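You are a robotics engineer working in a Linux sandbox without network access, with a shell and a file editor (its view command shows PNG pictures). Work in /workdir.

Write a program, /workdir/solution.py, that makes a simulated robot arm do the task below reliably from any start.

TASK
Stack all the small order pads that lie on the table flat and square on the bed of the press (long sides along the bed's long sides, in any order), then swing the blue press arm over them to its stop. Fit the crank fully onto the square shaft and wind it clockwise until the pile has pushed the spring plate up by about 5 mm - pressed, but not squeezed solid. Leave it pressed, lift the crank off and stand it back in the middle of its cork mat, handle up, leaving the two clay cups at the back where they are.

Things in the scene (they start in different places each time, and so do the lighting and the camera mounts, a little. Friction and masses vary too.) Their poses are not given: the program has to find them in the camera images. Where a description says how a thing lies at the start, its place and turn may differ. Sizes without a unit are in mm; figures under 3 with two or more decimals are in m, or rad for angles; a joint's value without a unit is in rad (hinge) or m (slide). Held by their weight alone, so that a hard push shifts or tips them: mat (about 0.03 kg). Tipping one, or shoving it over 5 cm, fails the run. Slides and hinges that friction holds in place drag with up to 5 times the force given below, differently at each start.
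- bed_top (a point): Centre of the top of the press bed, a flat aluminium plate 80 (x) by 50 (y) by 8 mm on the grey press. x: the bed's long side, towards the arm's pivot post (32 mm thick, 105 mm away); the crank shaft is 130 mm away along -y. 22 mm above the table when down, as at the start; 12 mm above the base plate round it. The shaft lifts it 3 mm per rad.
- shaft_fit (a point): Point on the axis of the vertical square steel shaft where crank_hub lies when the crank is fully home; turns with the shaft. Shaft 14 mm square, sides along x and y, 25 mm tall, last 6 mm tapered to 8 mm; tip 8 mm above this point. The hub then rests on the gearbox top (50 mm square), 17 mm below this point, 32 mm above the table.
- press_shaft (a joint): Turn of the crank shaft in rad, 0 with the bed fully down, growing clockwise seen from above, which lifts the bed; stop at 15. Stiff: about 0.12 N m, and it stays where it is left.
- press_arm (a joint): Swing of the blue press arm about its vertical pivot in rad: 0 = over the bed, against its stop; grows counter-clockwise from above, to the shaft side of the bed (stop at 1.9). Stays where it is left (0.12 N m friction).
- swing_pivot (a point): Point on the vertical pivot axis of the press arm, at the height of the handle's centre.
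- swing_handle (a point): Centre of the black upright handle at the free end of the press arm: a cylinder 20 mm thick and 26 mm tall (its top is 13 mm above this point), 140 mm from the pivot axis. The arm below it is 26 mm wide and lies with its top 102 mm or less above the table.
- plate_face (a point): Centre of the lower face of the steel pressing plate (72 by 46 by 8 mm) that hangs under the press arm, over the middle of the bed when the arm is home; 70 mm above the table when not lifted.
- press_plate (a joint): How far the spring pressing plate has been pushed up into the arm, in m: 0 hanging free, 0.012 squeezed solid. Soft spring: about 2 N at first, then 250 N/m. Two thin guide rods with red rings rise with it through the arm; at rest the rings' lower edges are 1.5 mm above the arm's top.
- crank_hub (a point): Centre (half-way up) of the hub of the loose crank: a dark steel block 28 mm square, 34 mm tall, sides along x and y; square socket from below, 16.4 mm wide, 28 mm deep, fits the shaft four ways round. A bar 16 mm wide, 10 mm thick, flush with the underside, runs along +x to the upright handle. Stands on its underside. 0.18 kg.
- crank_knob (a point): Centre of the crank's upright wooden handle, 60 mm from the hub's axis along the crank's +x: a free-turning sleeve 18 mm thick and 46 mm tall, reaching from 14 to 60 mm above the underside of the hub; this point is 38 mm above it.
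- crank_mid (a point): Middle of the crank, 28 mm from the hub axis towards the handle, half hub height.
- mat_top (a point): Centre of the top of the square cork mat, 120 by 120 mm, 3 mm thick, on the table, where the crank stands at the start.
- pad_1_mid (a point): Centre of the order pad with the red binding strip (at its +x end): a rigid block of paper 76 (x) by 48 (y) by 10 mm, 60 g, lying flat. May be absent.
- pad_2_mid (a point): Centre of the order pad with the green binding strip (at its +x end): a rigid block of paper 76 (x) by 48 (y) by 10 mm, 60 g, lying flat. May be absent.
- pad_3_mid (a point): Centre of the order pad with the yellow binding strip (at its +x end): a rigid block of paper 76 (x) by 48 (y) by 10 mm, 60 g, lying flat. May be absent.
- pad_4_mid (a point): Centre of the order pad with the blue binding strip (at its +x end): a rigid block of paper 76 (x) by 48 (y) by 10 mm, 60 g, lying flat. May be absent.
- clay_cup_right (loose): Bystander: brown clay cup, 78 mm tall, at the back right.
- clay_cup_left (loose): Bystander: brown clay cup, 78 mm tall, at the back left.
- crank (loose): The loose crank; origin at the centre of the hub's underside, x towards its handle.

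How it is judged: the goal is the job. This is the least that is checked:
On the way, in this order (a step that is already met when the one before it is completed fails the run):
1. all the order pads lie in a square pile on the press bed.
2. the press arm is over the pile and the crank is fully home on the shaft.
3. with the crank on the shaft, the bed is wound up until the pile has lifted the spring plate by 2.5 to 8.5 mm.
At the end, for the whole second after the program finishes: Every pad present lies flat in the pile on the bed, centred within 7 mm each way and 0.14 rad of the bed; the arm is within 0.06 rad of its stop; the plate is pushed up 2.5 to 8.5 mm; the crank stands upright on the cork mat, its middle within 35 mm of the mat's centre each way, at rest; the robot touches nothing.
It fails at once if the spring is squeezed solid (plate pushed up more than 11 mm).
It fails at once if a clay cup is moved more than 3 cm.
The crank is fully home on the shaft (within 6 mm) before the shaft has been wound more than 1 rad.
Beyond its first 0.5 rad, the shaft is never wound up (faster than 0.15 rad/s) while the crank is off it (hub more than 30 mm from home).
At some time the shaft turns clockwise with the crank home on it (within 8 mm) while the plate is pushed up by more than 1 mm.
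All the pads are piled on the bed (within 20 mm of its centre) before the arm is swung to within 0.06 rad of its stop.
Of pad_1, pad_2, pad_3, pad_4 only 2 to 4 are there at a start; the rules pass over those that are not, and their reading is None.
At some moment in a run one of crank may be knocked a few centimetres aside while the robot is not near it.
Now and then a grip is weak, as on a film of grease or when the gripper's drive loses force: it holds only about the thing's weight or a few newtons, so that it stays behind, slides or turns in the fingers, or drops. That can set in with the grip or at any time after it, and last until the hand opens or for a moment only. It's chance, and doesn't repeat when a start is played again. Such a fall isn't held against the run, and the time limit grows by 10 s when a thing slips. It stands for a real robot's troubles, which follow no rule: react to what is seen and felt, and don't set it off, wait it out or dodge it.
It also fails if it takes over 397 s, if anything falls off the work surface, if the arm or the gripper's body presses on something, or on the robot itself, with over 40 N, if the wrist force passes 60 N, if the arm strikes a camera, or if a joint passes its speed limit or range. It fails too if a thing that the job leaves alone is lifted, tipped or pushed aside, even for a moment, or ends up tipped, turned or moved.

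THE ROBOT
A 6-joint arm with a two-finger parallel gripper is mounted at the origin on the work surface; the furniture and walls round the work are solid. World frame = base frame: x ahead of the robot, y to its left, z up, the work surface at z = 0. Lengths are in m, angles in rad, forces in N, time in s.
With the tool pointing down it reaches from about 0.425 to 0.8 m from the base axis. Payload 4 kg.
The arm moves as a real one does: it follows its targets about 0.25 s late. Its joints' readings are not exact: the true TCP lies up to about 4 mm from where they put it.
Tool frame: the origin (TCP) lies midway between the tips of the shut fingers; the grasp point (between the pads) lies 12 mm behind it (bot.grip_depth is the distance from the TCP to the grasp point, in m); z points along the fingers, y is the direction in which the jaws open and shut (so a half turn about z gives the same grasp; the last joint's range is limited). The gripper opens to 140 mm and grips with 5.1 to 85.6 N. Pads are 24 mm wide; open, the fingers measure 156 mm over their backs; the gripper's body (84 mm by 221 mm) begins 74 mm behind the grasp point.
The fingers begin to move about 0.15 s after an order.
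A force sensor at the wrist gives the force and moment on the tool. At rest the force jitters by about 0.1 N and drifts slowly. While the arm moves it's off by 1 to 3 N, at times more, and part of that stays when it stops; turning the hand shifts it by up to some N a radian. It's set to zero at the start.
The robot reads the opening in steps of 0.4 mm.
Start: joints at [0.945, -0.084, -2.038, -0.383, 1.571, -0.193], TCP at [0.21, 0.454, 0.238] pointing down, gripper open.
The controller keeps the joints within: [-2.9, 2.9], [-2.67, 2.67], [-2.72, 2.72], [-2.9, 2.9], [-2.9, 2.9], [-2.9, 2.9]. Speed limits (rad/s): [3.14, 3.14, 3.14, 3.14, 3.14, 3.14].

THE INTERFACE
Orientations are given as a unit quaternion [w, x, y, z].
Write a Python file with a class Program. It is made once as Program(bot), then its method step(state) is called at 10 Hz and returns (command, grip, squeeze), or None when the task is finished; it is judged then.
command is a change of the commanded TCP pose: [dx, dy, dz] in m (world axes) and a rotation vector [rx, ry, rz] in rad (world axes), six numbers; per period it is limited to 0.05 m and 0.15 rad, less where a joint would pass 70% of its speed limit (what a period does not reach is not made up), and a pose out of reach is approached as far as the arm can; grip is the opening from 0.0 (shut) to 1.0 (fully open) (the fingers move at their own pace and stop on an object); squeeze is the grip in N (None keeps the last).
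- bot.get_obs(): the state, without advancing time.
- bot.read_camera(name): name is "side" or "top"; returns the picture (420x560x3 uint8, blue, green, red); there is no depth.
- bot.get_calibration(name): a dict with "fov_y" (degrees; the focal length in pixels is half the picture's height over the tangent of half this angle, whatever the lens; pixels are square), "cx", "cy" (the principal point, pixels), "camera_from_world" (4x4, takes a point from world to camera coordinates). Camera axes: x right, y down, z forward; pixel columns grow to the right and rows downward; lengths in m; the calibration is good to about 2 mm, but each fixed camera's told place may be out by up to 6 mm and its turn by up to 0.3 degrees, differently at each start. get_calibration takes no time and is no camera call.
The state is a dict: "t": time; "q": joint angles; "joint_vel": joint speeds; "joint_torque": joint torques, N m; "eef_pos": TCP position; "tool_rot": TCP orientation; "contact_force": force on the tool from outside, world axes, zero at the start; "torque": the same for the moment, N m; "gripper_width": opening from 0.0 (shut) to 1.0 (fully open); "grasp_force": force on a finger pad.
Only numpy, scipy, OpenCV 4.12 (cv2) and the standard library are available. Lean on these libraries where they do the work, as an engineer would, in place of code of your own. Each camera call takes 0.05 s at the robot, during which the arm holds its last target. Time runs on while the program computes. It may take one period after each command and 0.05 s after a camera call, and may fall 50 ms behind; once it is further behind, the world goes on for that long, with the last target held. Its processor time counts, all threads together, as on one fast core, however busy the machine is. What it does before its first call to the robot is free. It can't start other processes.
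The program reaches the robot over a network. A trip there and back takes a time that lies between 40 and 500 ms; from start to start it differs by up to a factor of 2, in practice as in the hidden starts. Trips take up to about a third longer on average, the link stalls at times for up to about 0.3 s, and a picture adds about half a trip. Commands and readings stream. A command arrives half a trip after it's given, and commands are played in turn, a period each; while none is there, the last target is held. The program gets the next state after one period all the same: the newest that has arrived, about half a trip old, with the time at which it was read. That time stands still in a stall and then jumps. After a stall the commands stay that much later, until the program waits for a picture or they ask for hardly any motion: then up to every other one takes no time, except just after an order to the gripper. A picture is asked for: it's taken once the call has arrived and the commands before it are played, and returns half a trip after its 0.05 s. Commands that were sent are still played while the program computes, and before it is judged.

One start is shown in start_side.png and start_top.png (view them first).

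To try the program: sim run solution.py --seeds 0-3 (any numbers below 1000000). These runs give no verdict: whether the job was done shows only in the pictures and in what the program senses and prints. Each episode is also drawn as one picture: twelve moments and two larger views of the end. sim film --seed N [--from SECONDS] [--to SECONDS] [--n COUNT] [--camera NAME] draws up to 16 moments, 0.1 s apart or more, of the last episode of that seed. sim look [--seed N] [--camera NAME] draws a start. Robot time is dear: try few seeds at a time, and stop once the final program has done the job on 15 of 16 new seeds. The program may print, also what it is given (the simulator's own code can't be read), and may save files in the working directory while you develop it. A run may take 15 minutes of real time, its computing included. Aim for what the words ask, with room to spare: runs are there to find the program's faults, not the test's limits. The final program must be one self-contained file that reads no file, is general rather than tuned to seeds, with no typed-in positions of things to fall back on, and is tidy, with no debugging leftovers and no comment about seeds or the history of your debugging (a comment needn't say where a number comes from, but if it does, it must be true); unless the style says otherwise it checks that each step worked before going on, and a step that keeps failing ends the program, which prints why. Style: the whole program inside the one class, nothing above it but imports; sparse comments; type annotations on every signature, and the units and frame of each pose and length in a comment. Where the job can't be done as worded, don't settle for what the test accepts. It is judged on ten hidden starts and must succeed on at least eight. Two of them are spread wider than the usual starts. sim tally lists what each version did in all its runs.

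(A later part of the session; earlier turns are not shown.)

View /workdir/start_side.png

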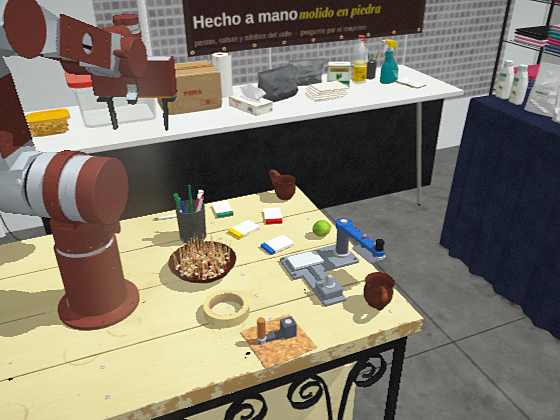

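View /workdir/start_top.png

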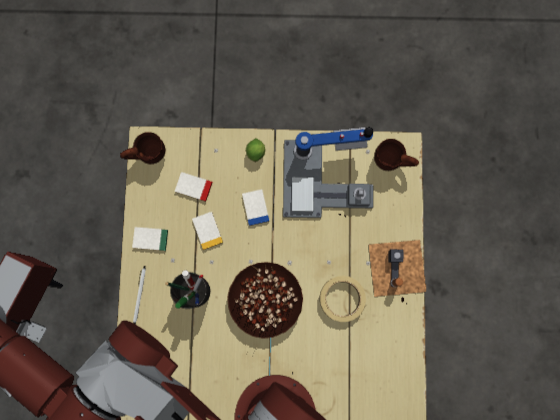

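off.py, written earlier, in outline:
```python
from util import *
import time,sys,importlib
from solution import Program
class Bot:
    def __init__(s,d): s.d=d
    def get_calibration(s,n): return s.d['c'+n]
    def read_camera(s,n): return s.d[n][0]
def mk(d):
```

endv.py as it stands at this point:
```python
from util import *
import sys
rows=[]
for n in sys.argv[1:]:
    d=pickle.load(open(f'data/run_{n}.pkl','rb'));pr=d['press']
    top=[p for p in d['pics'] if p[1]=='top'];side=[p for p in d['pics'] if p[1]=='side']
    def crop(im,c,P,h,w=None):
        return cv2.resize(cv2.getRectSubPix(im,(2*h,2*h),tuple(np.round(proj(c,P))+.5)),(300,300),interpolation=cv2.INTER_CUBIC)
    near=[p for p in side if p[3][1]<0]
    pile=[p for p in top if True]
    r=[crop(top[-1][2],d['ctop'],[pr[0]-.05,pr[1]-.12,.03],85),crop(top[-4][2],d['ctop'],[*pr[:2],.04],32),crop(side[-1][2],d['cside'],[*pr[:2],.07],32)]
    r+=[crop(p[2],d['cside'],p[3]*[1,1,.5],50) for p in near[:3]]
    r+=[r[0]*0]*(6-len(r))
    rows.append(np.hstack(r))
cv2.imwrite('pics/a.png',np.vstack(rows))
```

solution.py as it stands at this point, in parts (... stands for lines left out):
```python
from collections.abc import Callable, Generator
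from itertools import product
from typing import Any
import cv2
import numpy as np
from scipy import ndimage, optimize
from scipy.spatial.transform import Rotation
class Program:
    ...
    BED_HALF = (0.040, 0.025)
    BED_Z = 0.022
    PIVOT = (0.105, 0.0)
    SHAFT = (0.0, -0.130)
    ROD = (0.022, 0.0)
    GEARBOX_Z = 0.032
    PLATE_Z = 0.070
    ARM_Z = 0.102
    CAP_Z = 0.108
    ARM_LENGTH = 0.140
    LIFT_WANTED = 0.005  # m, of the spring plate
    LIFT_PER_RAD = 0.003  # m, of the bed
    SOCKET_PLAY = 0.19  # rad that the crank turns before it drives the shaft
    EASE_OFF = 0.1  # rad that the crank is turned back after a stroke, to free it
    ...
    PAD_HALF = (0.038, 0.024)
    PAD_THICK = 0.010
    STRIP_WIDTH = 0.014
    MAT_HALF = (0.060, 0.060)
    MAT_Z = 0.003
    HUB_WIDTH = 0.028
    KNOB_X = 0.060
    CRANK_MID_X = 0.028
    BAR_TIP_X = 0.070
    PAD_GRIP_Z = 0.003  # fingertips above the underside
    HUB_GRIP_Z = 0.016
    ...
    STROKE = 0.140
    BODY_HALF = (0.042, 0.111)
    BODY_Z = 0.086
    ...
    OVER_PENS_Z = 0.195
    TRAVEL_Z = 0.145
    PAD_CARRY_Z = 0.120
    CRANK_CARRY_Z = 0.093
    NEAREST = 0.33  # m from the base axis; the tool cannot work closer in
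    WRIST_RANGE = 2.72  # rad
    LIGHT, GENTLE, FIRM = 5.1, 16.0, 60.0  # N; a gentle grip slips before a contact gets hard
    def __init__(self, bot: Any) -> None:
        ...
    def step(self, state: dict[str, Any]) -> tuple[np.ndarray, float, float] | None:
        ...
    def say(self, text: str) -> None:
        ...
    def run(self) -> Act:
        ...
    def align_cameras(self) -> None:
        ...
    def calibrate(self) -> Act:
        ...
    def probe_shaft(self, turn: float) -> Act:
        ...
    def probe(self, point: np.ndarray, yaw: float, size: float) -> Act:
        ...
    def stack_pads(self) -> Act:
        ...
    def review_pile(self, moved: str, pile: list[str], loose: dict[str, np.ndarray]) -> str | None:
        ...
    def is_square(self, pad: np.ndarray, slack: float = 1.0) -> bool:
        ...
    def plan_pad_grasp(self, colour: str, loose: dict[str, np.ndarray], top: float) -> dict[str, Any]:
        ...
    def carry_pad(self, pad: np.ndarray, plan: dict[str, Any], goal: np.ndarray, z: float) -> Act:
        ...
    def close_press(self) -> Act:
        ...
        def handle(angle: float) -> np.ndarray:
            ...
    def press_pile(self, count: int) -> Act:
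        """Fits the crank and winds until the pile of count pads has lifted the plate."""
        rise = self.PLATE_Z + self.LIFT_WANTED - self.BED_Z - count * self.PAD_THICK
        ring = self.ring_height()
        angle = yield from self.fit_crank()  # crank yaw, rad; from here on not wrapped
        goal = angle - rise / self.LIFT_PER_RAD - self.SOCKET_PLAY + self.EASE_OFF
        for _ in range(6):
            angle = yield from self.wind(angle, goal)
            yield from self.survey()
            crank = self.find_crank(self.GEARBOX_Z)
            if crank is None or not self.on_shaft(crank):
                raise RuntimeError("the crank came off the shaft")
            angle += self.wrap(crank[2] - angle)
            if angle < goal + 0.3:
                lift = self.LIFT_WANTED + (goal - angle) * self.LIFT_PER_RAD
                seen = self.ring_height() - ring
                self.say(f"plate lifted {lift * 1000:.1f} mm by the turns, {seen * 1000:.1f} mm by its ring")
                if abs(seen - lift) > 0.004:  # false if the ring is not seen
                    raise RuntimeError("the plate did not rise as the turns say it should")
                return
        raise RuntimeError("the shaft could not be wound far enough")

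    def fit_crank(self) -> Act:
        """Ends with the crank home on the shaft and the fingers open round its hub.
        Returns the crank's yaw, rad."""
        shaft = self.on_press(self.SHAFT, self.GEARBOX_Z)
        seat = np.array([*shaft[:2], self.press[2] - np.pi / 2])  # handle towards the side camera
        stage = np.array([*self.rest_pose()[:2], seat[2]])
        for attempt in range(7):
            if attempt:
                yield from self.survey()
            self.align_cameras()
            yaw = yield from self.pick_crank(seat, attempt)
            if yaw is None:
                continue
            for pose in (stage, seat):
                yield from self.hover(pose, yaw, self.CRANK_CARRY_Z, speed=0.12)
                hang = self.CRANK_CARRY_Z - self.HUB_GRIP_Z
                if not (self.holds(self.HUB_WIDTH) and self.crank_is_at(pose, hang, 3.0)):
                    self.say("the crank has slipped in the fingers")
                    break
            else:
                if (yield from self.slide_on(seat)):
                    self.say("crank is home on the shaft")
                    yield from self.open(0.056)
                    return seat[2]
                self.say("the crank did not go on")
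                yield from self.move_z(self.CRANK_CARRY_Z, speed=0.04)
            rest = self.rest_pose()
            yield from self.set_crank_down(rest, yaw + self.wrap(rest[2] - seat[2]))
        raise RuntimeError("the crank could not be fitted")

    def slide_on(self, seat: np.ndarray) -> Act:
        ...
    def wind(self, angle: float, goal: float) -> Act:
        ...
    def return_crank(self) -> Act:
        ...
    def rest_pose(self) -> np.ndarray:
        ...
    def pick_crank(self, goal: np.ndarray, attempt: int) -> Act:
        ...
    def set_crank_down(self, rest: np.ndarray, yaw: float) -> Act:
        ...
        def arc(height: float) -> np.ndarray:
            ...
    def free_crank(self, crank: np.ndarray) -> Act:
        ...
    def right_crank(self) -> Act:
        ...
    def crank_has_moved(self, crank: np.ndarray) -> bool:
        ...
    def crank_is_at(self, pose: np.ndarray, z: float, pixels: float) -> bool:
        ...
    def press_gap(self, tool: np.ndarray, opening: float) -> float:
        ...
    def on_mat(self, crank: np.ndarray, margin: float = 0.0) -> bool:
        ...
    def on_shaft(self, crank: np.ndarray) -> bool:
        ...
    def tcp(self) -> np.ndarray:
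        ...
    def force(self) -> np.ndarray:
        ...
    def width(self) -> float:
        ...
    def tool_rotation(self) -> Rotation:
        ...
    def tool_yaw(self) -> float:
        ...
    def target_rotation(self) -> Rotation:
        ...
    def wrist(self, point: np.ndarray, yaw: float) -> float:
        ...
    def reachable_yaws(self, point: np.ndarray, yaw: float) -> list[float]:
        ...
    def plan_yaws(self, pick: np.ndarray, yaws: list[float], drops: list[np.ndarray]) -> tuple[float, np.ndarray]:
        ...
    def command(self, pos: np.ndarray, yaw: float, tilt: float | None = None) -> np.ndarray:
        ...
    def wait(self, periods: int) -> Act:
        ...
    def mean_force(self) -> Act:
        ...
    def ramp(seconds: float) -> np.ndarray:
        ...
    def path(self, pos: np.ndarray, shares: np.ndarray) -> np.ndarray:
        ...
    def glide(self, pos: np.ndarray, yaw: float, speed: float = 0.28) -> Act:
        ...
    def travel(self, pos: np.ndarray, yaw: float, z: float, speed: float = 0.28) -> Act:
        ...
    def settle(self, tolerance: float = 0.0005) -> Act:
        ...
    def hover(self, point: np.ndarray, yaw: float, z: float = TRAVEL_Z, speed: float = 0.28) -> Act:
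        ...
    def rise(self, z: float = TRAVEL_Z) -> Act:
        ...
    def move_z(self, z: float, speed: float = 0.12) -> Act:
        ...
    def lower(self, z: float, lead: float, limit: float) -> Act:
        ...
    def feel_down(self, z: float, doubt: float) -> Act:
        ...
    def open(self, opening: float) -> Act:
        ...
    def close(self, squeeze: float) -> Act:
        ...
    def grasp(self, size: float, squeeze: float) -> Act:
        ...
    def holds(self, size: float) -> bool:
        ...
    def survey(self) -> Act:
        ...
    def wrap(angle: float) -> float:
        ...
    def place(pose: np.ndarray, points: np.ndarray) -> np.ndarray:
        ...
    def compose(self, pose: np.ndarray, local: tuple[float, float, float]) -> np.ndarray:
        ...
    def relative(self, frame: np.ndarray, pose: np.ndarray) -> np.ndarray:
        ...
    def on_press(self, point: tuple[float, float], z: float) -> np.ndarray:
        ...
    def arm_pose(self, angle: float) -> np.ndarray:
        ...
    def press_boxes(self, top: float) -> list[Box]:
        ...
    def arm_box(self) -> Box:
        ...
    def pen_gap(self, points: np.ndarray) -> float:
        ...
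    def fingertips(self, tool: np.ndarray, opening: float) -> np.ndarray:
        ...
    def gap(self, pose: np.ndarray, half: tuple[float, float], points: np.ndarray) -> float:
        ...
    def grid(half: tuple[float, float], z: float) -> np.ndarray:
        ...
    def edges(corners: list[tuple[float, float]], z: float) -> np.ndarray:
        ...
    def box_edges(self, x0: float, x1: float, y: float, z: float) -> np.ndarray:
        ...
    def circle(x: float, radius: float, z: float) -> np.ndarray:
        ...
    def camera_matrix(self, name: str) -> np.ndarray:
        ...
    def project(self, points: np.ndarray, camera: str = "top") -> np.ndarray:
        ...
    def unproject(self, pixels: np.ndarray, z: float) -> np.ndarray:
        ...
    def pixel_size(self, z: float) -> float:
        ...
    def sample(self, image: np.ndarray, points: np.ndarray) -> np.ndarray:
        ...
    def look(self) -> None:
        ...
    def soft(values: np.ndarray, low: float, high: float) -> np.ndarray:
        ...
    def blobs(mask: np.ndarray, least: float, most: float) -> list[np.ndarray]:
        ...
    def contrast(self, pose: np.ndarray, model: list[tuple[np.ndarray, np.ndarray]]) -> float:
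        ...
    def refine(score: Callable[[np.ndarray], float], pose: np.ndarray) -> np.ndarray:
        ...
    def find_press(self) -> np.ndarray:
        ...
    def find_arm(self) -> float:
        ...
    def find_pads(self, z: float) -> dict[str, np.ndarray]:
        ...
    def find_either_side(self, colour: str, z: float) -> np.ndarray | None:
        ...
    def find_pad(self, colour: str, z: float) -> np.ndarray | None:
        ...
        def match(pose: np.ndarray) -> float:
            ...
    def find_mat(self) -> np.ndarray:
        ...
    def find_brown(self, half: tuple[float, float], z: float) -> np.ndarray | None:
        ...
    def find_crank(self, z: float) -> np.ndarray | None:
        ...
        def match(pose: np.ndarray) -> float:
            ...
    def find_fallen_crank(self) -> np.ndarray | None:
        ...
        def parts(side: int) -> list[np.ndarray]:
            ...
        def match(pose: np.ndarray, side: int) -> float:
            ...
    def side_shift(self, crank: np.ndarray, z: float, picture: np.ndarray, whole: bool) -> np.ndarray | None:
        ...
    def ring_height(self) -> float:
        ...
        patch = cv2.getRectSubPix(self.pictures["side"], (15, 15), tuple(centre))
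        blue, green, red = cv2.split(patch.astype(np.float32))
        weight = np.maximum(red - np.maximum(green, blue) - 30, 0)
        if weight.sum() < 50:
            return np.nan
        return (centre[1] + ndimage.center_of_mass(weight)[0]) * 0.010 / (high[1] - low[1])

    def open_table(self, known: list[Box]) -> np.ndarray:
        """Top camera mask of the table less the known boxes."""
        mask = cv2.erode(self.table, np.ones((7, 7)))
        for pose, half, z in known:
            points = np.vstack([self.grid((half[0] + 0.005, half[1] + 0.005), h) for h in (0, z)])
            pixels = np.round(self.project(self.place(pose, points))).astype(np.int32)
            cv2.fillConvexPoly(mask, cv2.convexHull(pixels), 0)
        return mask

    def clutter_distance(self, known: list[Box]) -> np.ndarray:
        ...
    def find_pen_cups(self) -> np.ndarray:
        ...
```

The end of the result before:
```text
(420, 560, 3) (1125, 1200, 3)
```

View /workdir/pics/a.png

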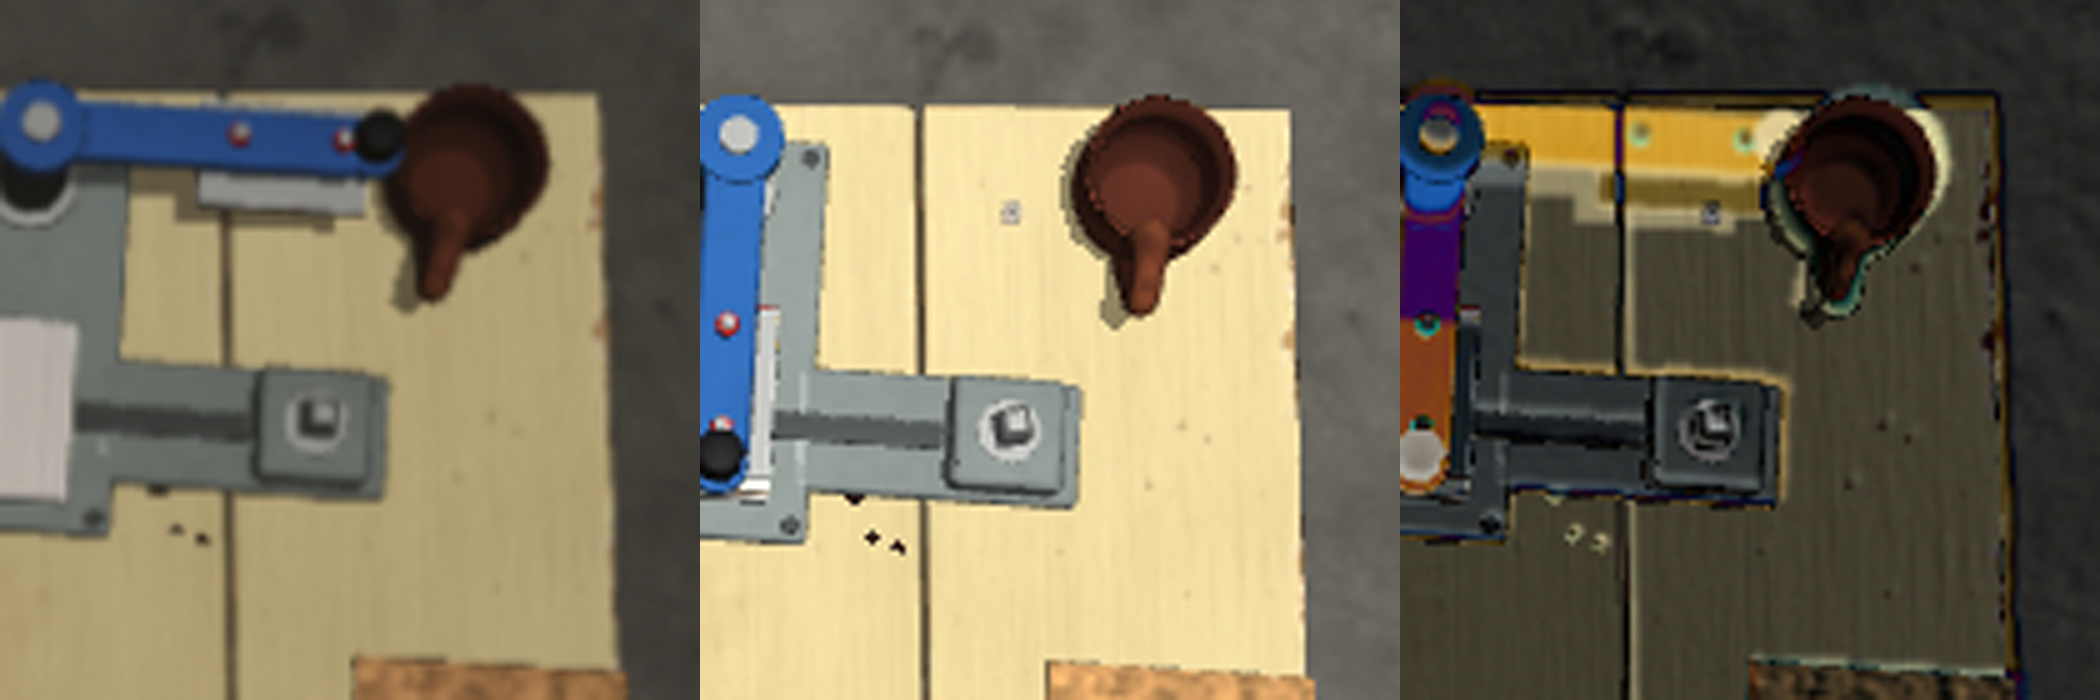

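```bash
cd /workdir && cat ev.py; ls looks | head -3; ls looks | wc -l
```

```text
from off import *
from multiprocessing import Pool
import solution
src=open('solution.py').read().replace("            if (fit := self.contrast(pose, model","            self.dbg.append((colour,round(match(pose),2),round(self.contrast(pose,model[:1]),2),pose[:2].round(2).tolist()))\n            if (fit := self.contrast(pose, model").replace("        if not starts or match(best := max(starts, key=match)) < 0.15:","        self.cm=max([match(q) for q in starts],default=0)\n        if not starts or match(best := max(starts, key=match)) < 0.15:")
ns={};exec(src,ns);d=load(0)
def mk2(im):
    p=ns['Program'](Bot(dict(d,top=[im],side=[im])));p.wrist_bias=-.194;p.dbg=[];p.look();return p
def one(s):
    cv2.setNumThreads(1);out=[]
    im=cv2.imread(f'looks/{s}.png');p=mk2(im)
    p.press=p.find_press();p.mat=p.find_mat();a=p.find_arm();pads=p.find_pads(.01);cr=p.find_crank(.003)
    m=cv2.morphologyEx(p.table&(p.warm<-.12)&(p.light>-1.1)&(np.abs(p.ruddy)<.25),cv2.MORPH_OPEN,np.ones((13,13)))
    n=sum(1 for b in p.blobs(m,300,900) if b[:,0].mean()<275 and b[:,1].mean()<290)
    if n!=len(pads) or cr is None: out.append(f'{s} COUNT {n} {list(pads)} {cr}')
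    for q in p.dbg:
        real=q[0] in pads and np.hypot(*(pads[q[0]][:2]-q[3]))<.012
        if (real and (q[1]<.4 or q[2]<.5)) or (not real and q[2]>.25): out.append(f'{s} {real} {q}')
    if p.find_brown(p.PAD_HALF,.01) is not None: out.append(f'{s} brownFP {p.find_brown(p.PAD_HALF,.01)}')
    if p.cm<.35: out.append(f'{s} crank {p.cm:.2f}')
    if p.find_fallen_crank() is not None: out.append(f'{s} fallen FP')
    plans={c:p.plan_pad_grasp(c,pads,.022) for c in pads}
    if max(v['cost'] for v in plans.values())>.01: out.append(f"{s} cost {[round(v['cost']*1e3) for v in plans.values()]}")
    hz=(im*.9+np.array([14,20,26])).clip(0,255).astype(np.uint8);q=mk2(hz)
    try:
        q.press=q.find_press();q.mat=q.find_mat();g=q.find_pads(.01);c2=q.find_crank(.003)
        if set(g)!=set(pads): out.append(f'{s} haze pads {list(g)} {list(pads)} {q.dbg}')
        if c2 is None or np.abs(np.r_[(c2-cr)[:2],p.wrap(c2[2]-cr[2])]*[1,1,.03]).max()>.0015: out.append(f'{s} haze crank {q.cm:.2f} {c2} {cr}')
        if np.abs((q.press-p.press)*[1,1,.1]).max()>.001 or abs(q.find_arm()-a)>.015 or np.abs(q.mat-p.mat)[:2].max()>.003: out.append(f'{s} haze press/mat {(q.press-p.press)*1e3} {(q.mat-p.mat)*1e3}')
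    except RuntimeError as e: out.append(f'{s} haze {e}')
    return out
with Pool(4) as P:
    for o in P.map(one,range(200,300)):
        for l in o: print(l)
200.png
201.png
202.png
100
```

```bash
cd /workdir && cat > cup.py <<'E'
from off import *
from multiprocessing import Pool
d=load(0)
def one(s):
    cv2.setNumThreads(1)
    im=cv2.imread(f'looks/{s}.png');p=mk(dict(d,top=[im],side=[im]));p.press=p.find_press()
    sh=p.on_press(p.SHAFT,0)
    clay=(p.soft(p.ruddy,.15,.4)*p.soft(-p.light,.5,.9)>.5).astype(np.uint8)
    clay=cv2.morphologyEx(clay,cv2.MORPH_OPEN,np.ones((3,3)))
    pts=np.vstack(p.blobs(clay,300,9000));P=p.unproject(pts,.05);P=p.relative(p.press,np.c_[P,P[:,0]*0])[:,:2]-p.SHAFT
    k=P[:,0]>-.01;P=P[k];pts=pts[k]
    r=np.hypot(*P.T);i=r.argmin()
    c=p.project(p.on_press(p.SHAFT,.05));S=3
    v=cv2.resize(cv2.getRectSubPix(im,(110,110),tuple(c+[10,-20])),None,fx=S,fy=S,interpolation=cv2.INTER_CUBIC)
    ring=p.project(p.place(np.r_[sh[:2],0],p.circle(0,.07,.05)));cv2.polylines(v,[((ring-c-[10,-20]+55)*S).astype(np.int32)],True,(0,255,0))
    cv2.circle(v,tuple(((pts[i]-c-[10,-20]+55)*S).astype(int)),3,(255,0,255),-1)
    cv2.putText(v,f'{s} {r[i]*1e3:.0f}',(5,20),0,.6,(255,255,255),2)
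    return r[i],np.arctan2(P[i,1],P[i,0]),s,v
with Pool(4) as Q: R=sorted(Q.map(one,range(200,300)),key=lambda x:x[0])
print([(s,round(r*1e3),round(a,2)) for r,a,s,_ in R[:30]]);print(np.percentile([r[0] for r in R],[0,10,25,50,100]))
cv2.imwrite('pics/a.png',np.vstack([np.hstack([r[3] for r in R[i:i+5]]) for i in(0,5,10)]))
E
python cup.py
```

View /workdir/pics/a.png

```text
multiprocessing.pool.RemoteTraceback: 
"""
Traceback (most recent call last):
  File "/workdir/cup.py", line 12, in one
    r=np.hypot(*P.T);i=r.argmin()
                       ~~~~~~~~^^
ValueError: attempt to get argmin of an empty sequence
"""

The above exception was the direct cause of the following exception:

Traceback (most recent call last):
  File "/workdir/cup.py", line 19, in <module>
    with Pool(4) as Q: R=sorted(Q.map(one,range(200,300)),key=lambda x:x[0])
                                ~~~~~^^^^^^^^^^^^^^^^^^^^
ValueError: attempt to get argmin of an empty sequence
```

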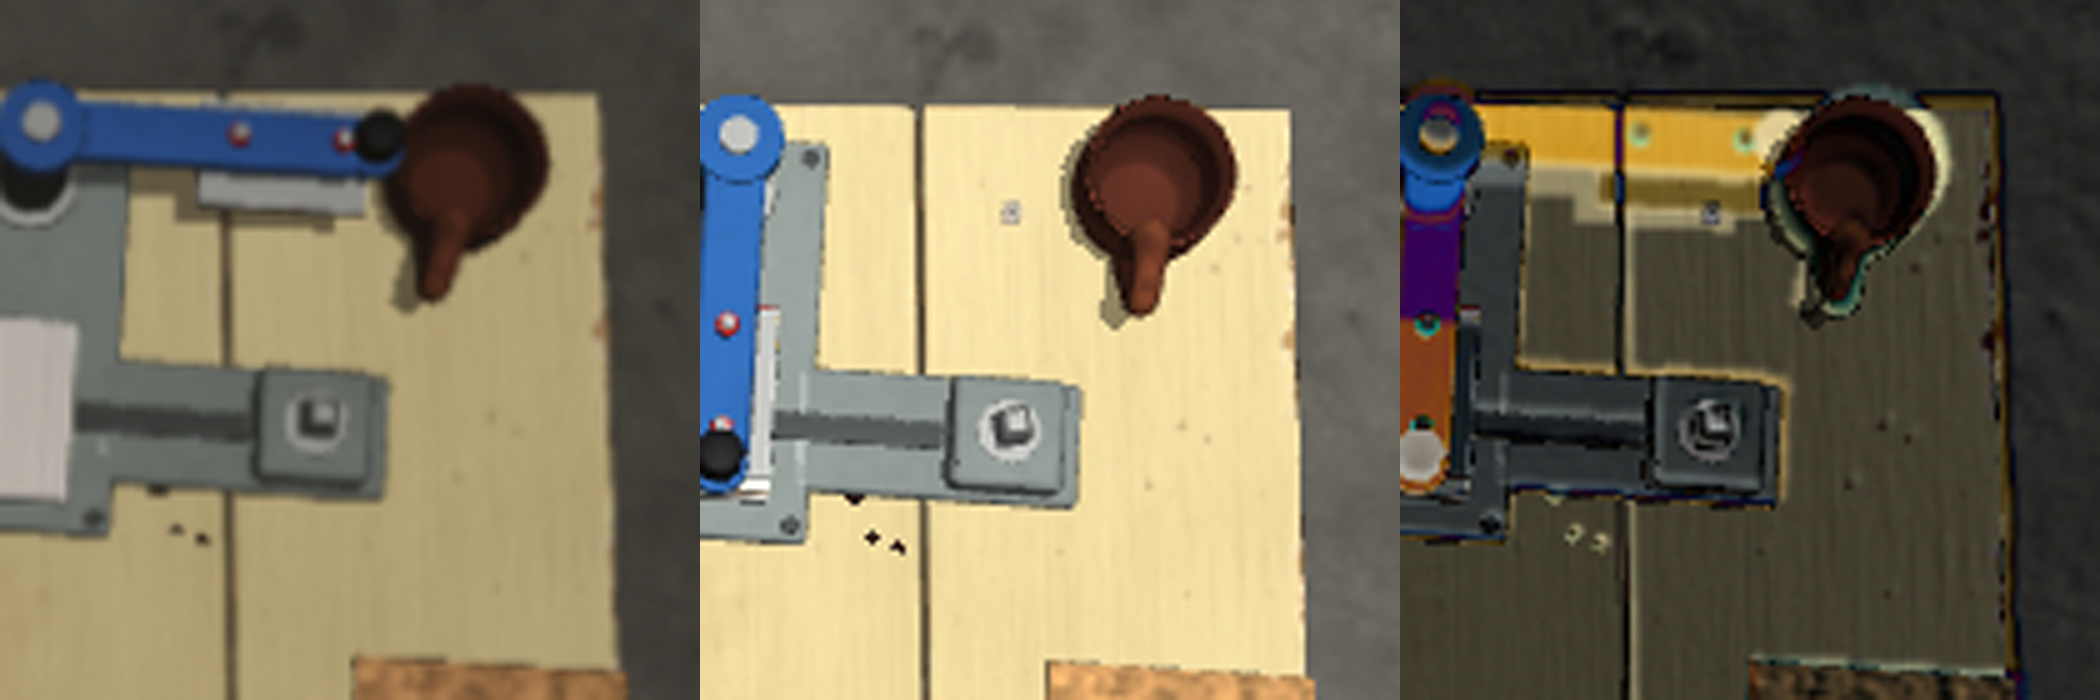

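```bash
cd /workdir && cp pics/look_107.png looks/1006.png && cat > cup0.py <<'E'
from off import *
d=load(0);R=[]
for s in range(200,300):
    im=cv2.imread(f'looks/{s}.png');p=mk(dict(d,top=[im],side=[im]))
    c=np.round(p.project(np.array([.70,-.285,.05]))).astype(int);sl=np.s_[c[1]-45:c[1]+55,c[0]-55:c[0]+45]
    m=(p.light[sl]<-.6)&(p.ruddy[sl]>.08)
    R.append((np.median(p.ruddy[sl][m]),np.median(p.light[sl][m]),np.median(p.warm[sl][m]),m.sum(),s,np.hstack([im[sl],cv2.cvtColor(np.uint8(p.soft(p.ruddy[sl],-.1,.5)*255),8)])))
R.sort(key=lambda r:r[0])
for r in R[:6]+R[-2:]: print(np.round(r[:5],2))
cv2.imwrite('pics/a.png',cv2.resize(np.vstack([np.hstack([r[5] for r in R[i:i+3]]) for i in(0,3,50)]),None,fx=3,fy=3))
E
python cup0.py
```

View /workdir/pics/a.png

```text
[  0.15  -0.93   0.02 380.   296.  ]
[  0.18  -1.54   0.02 258.   209.  ]
[  0.19  -1.27   0.05 467.   261.  ]
[  0.21  -1.21   0.05 595.   245.  ]
[  0.21  -1.13   0.05 752.   217.  ]
[  0.21  -1.55   0.01 437.   254.  ]
[  0.58  -1.88   0.2  773.   293.  ]
[  0.61  -1.69   0.25 756.   284.  ]
```

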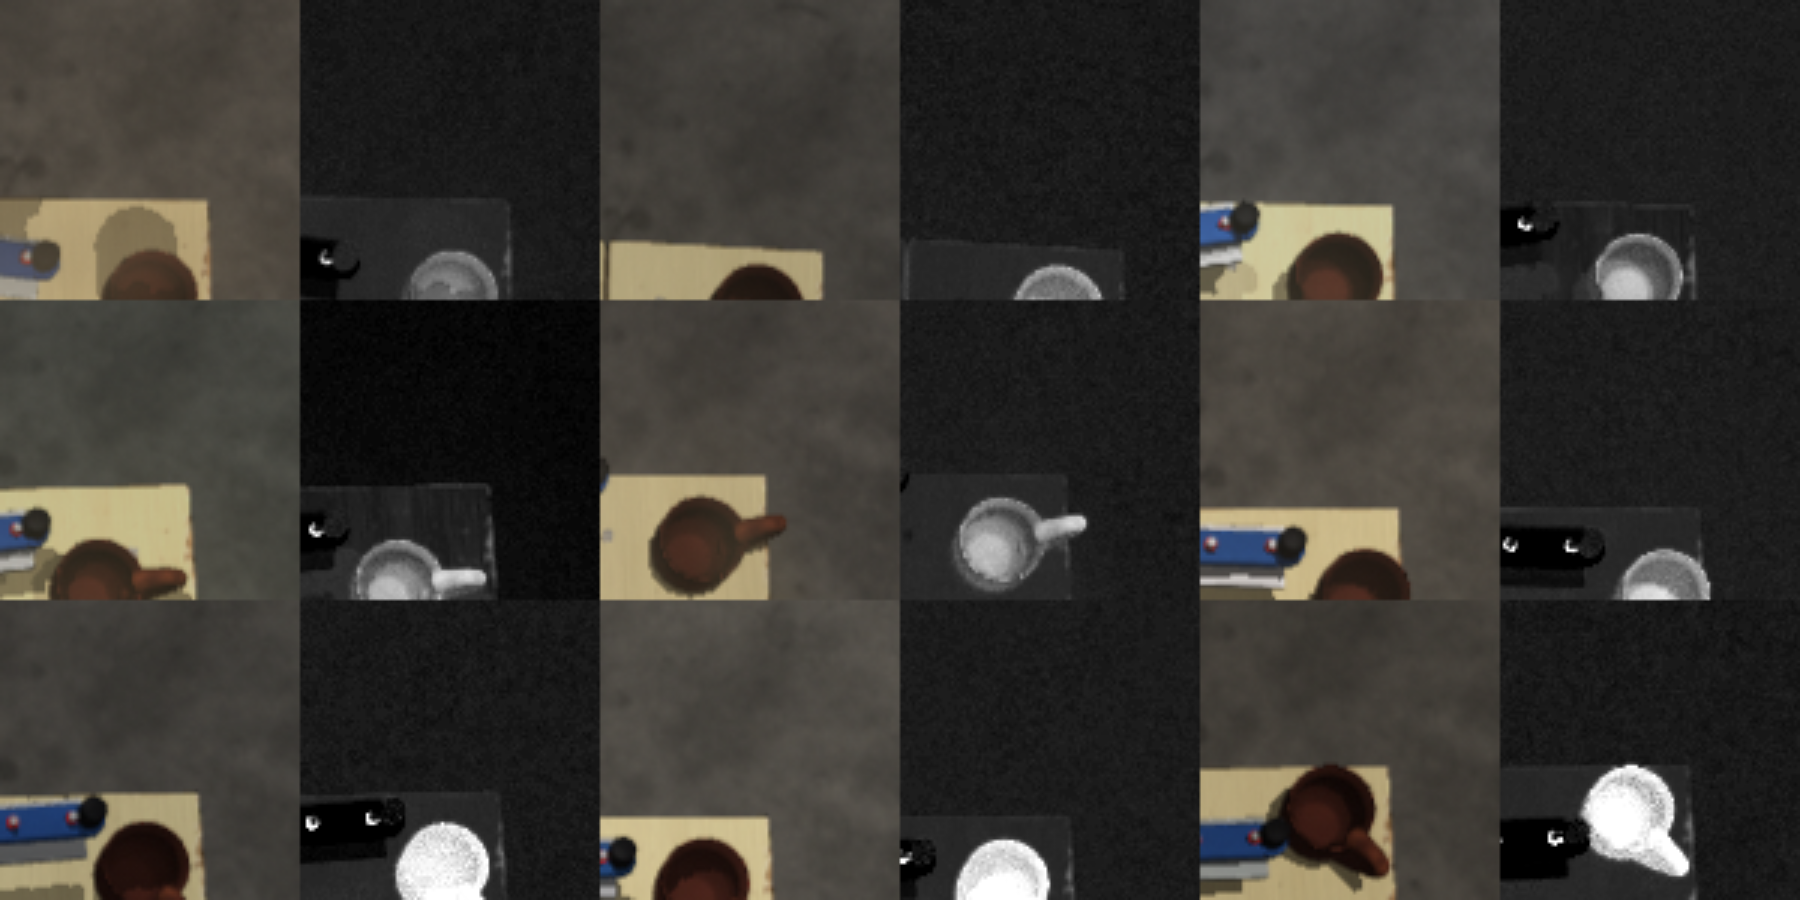

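```bash
cd /workdir && sed -i 's/clay=(p.soft(p.ruddy,.15,.4)\*p.soft(-p.light,.5,.9)>.5)/clay=((p.ruddy>.09)\&(p.light<-.55))/; s/range(200,300)/[*range(200,300),1006]/' cup.py && python cup.py
```

View /workdir/pics/a.png

```text
[(222, 59, np.float64(-1.12)), (266, 59, np.float64(-0.51)), (278, 60, np.float64(-0.5)), (288, 60, np.float64(-0.64)), (1006, 64, np.float64(-0.62)), (201, 65, np.float64(-0.7)), (254, 67, np.float64(-1.05)), (279, 67, np.float64(-0.5)), (299, 67, np.float64(-0.54)), (210, 69, np.float64(-0.66)), (252, 69, np.float64(-0.83)), (235, 70, np.float64(-0.5)), (280, 70, np.float64(-1.23)), (227, 70, np.float64(-0.6)), (241, 70, np.float64(-1.07)), (263, 73, np.float64(-0.71)), (274, 73, np.float64(-0.98)), (270, 73, np.float64(-0.45)), (237, 74, np.float64(-0.8)), (262, 77, np.float64(-0.52)), (230, 79, np.float64(-0.79)), (273, 79, np.float64(-0.73)), (231, 79, np.float64(-0.46)), (269, 80, np.float64(-1.18)), (216, 82, np.float64(-0.91)), (236, 82, np.float64(-0.89)), (223, 82, np.float64(-0.8)), (298, 82, np.float64(-0.57)), (219, 83, np.float64(-0.87)), (215, 84, np.float64(-0.46))]
[0.059 0.069 0.082 0.097 0.209]
```

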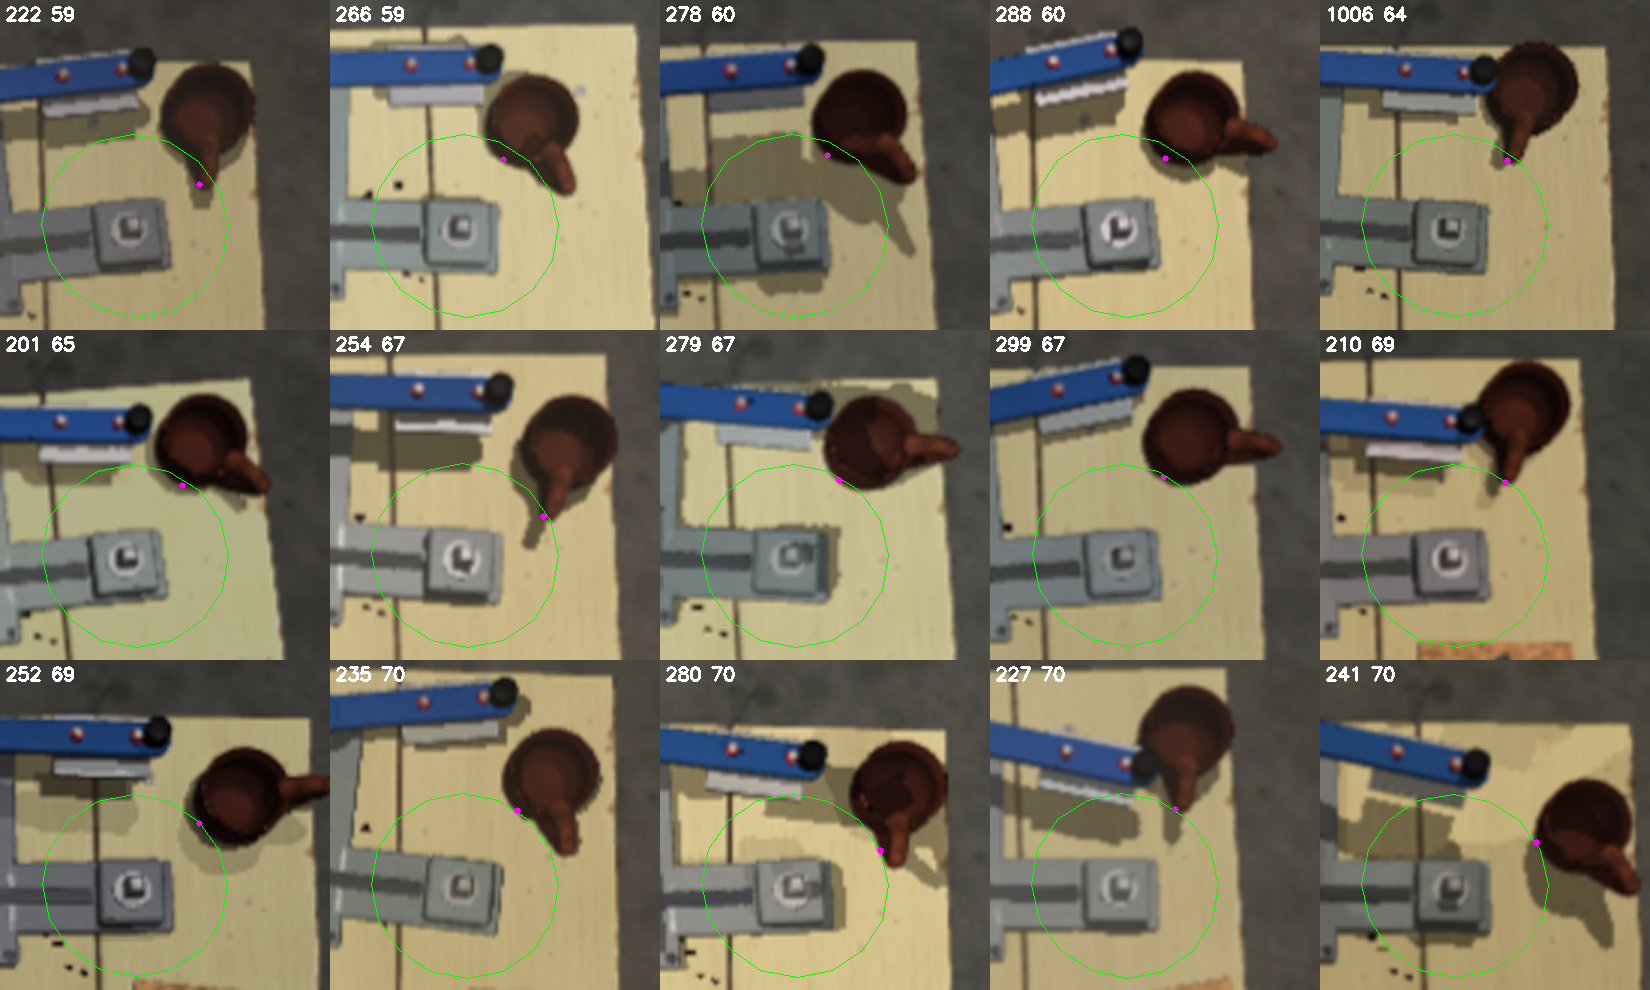

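```bash
cd /workdir && cp solution.py v_before_cup.py && python - <<'E'
s=open('solution.py').read()
def rep(a,b):
    global s
    assert s.count(a)==1,a
    s=s.replace(a,b)
rep('''        """Fits the crank and winds until the pile of count pads has lifted the plate."""
''','''        """Fits the crank and winds until the pile of count pads has lifted the plate. If a cup
        stands in the crank's way, the crank is refitted whole quarter turns back each time round."""
''')
rep('''        angle = yield from self.fit_crank()  # crank yaw, rad; from here on not wrapped
        goal = angle - rise / self.LIFT_PER_RAD - self.SOCKET_PLAY + self.EASE_OFF
        for _ in range(6):
            angle = yield from self.wind(angle, goal)
''','''        quarter = np.pi / 2
        angle = start = self.press[2] - quarter  # crank yaw, rad, not wrapped; handle towards the side camera
        goal = start - rise / self.LIFT_PER_RAD - self.SOCKET_PLAY + self.EASE_OFF
        room = self.free_sweep(start) - self.EASE_OFF
        yield from self.fit_crank(angle)
        for _ in range(8):
            stop = max(goal, start - room) if start - room < goal + 0.2 else start - room // quarter * quarter
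            angle = yield from self.wind(angle, stop)
''')
rep('''                return
        raise RuntimeError("the shaft could not be wound far enough")

    def fit_crank(self) -> Act:
        """Ends with the crank home on the shaft and the fingers open round its hub.
        Returns the crank's yaw, rad."""
        shaft = self.on_press(self.SHAFT, self.GEARBOX_Z)
        seat = np.array([*shaft[:2], self.press[2] - np.pi / 2])  # handle towards the side camera
''','''                return
            if angle < stop + 0.3:
                self.say("a cup is in the crank's way")
                back = round((start - angle) / quarter) * quarter
                angle, goal = angle + back, goal + back
                yield from self.fit_crank(angle)
        raise RuntimeError("the shaft could not be wound far enough")

    def fit_crank(self, angle: float) -> Act:
        """Ends with the crank home on the shaft at yaw angle (rad) and the fingers open round its hub."""
        seat = np.array([*self.on_press(self.SHAFT, 0)[:2], angle])
''')
rep("                    return seat[2]\n","                    return\n")
rep('''    def open_table(self''','''    def free_sweep(self, start: float) -> float:
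        """How far (rad) the fitted crank can turn clockwise from yaw start before its handle
        nears a clay cup behind the press; infinite if it never does."""
        z = 0.050  # m, about the height of a cup's belly and ear
        clay = ((self.ruddy > 0.09) & (self.light < -0.55)).astype(np.uint8)
        cups = self.blobs(cv2.morphologyEx(clay, cv2.MORPH_OPEN, np.ones((3, 3))), 300, np.inf)
        points = self.unproject(np.vstack(cups), z) if cups else np.empty((0, 2))
        shaft = self.on_press(self.SHAFT, z)[:2]
        for turn in np.arange(1.25 * np.pi, 2 * np.pi, 0.02):
            handle = self.compose(np.array([*shaft, start - turn]), (self.KNOB_X, 0, 0))[:2]
            if (np.linalg.norm(points - handle, axis=1) < 0.015).any():
                return float(turn)
        return np.inf

    def open_table(self''')
open('solution.py','w').write(s)
E
awk 'length>120' solution.py; python -m pyflakes solution.py
cat > cup2.py <<'E'
from off import *
from multiprocessing import Pool
d=load(0)
def one(s):
    cv2.setNumThreads(1)
    im=cv2.imread(f'looks/{s}.png');p=mk(dict(d,top=[im],side=[im]));p.press=p.find_press()
    t=time.time();f=p.free_sweep(p.press[2]-np.pi/2);t=time.time()-t
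    hz=(im*.9+np.array([14,20,26])).clip(0,255).astype(np.uint8);q=mk(dict(d,top=[hz],side=[hz]));q.press=p.press
    return s,len(p.find_pads(.01)),round(f,2),round(q.free_sweep(p.press[2]-np.pi/2),2),round(t,3)
with Pool(4) as Q:
    for r in Q.map(one,[*range(200,300),1006]):
        if min(r[2:4])<9: print(r)
E
python cup2.py
```

```text
(201, 4, 4.95, 4.95, 0.037)
(210, 3, 5.13, 5.13, 0.046)
(222, 3, 5.33, 5.29, 0.047)
(227, 3, 5.15, 5.15, 0.04)
(235, 2, 5.03, 5.03, 0.037)
(237, 4, 5.41, 5.41, 0.048)
(241, 4, 5.63, 5.63, 0.092)
(252, 2, 5.35, 5.35, 0.056)
(254, 4, 5.47, 5.45, 0.05)
(263, 3, 5.27, 5.27, 0.049)
(266, 2, 4.81, 4.79, 0.038)
(270, 4, 5.01, 5.01, 0.04)
(274, 2, 5.29, 5.29, 0.051)
(278, 2, 4.85, 4.85, 0.038)
(279, 2, 4.95, 4.95, 0.039)
(280, 4, 5.33, 5.37, 0.043)
(288, 3, 4.91, 4.91, 0.039)
(299, 2, 4.97, 4.97, 0.044)
(1006, 3, 5.11, 5.11, 0.046)
```

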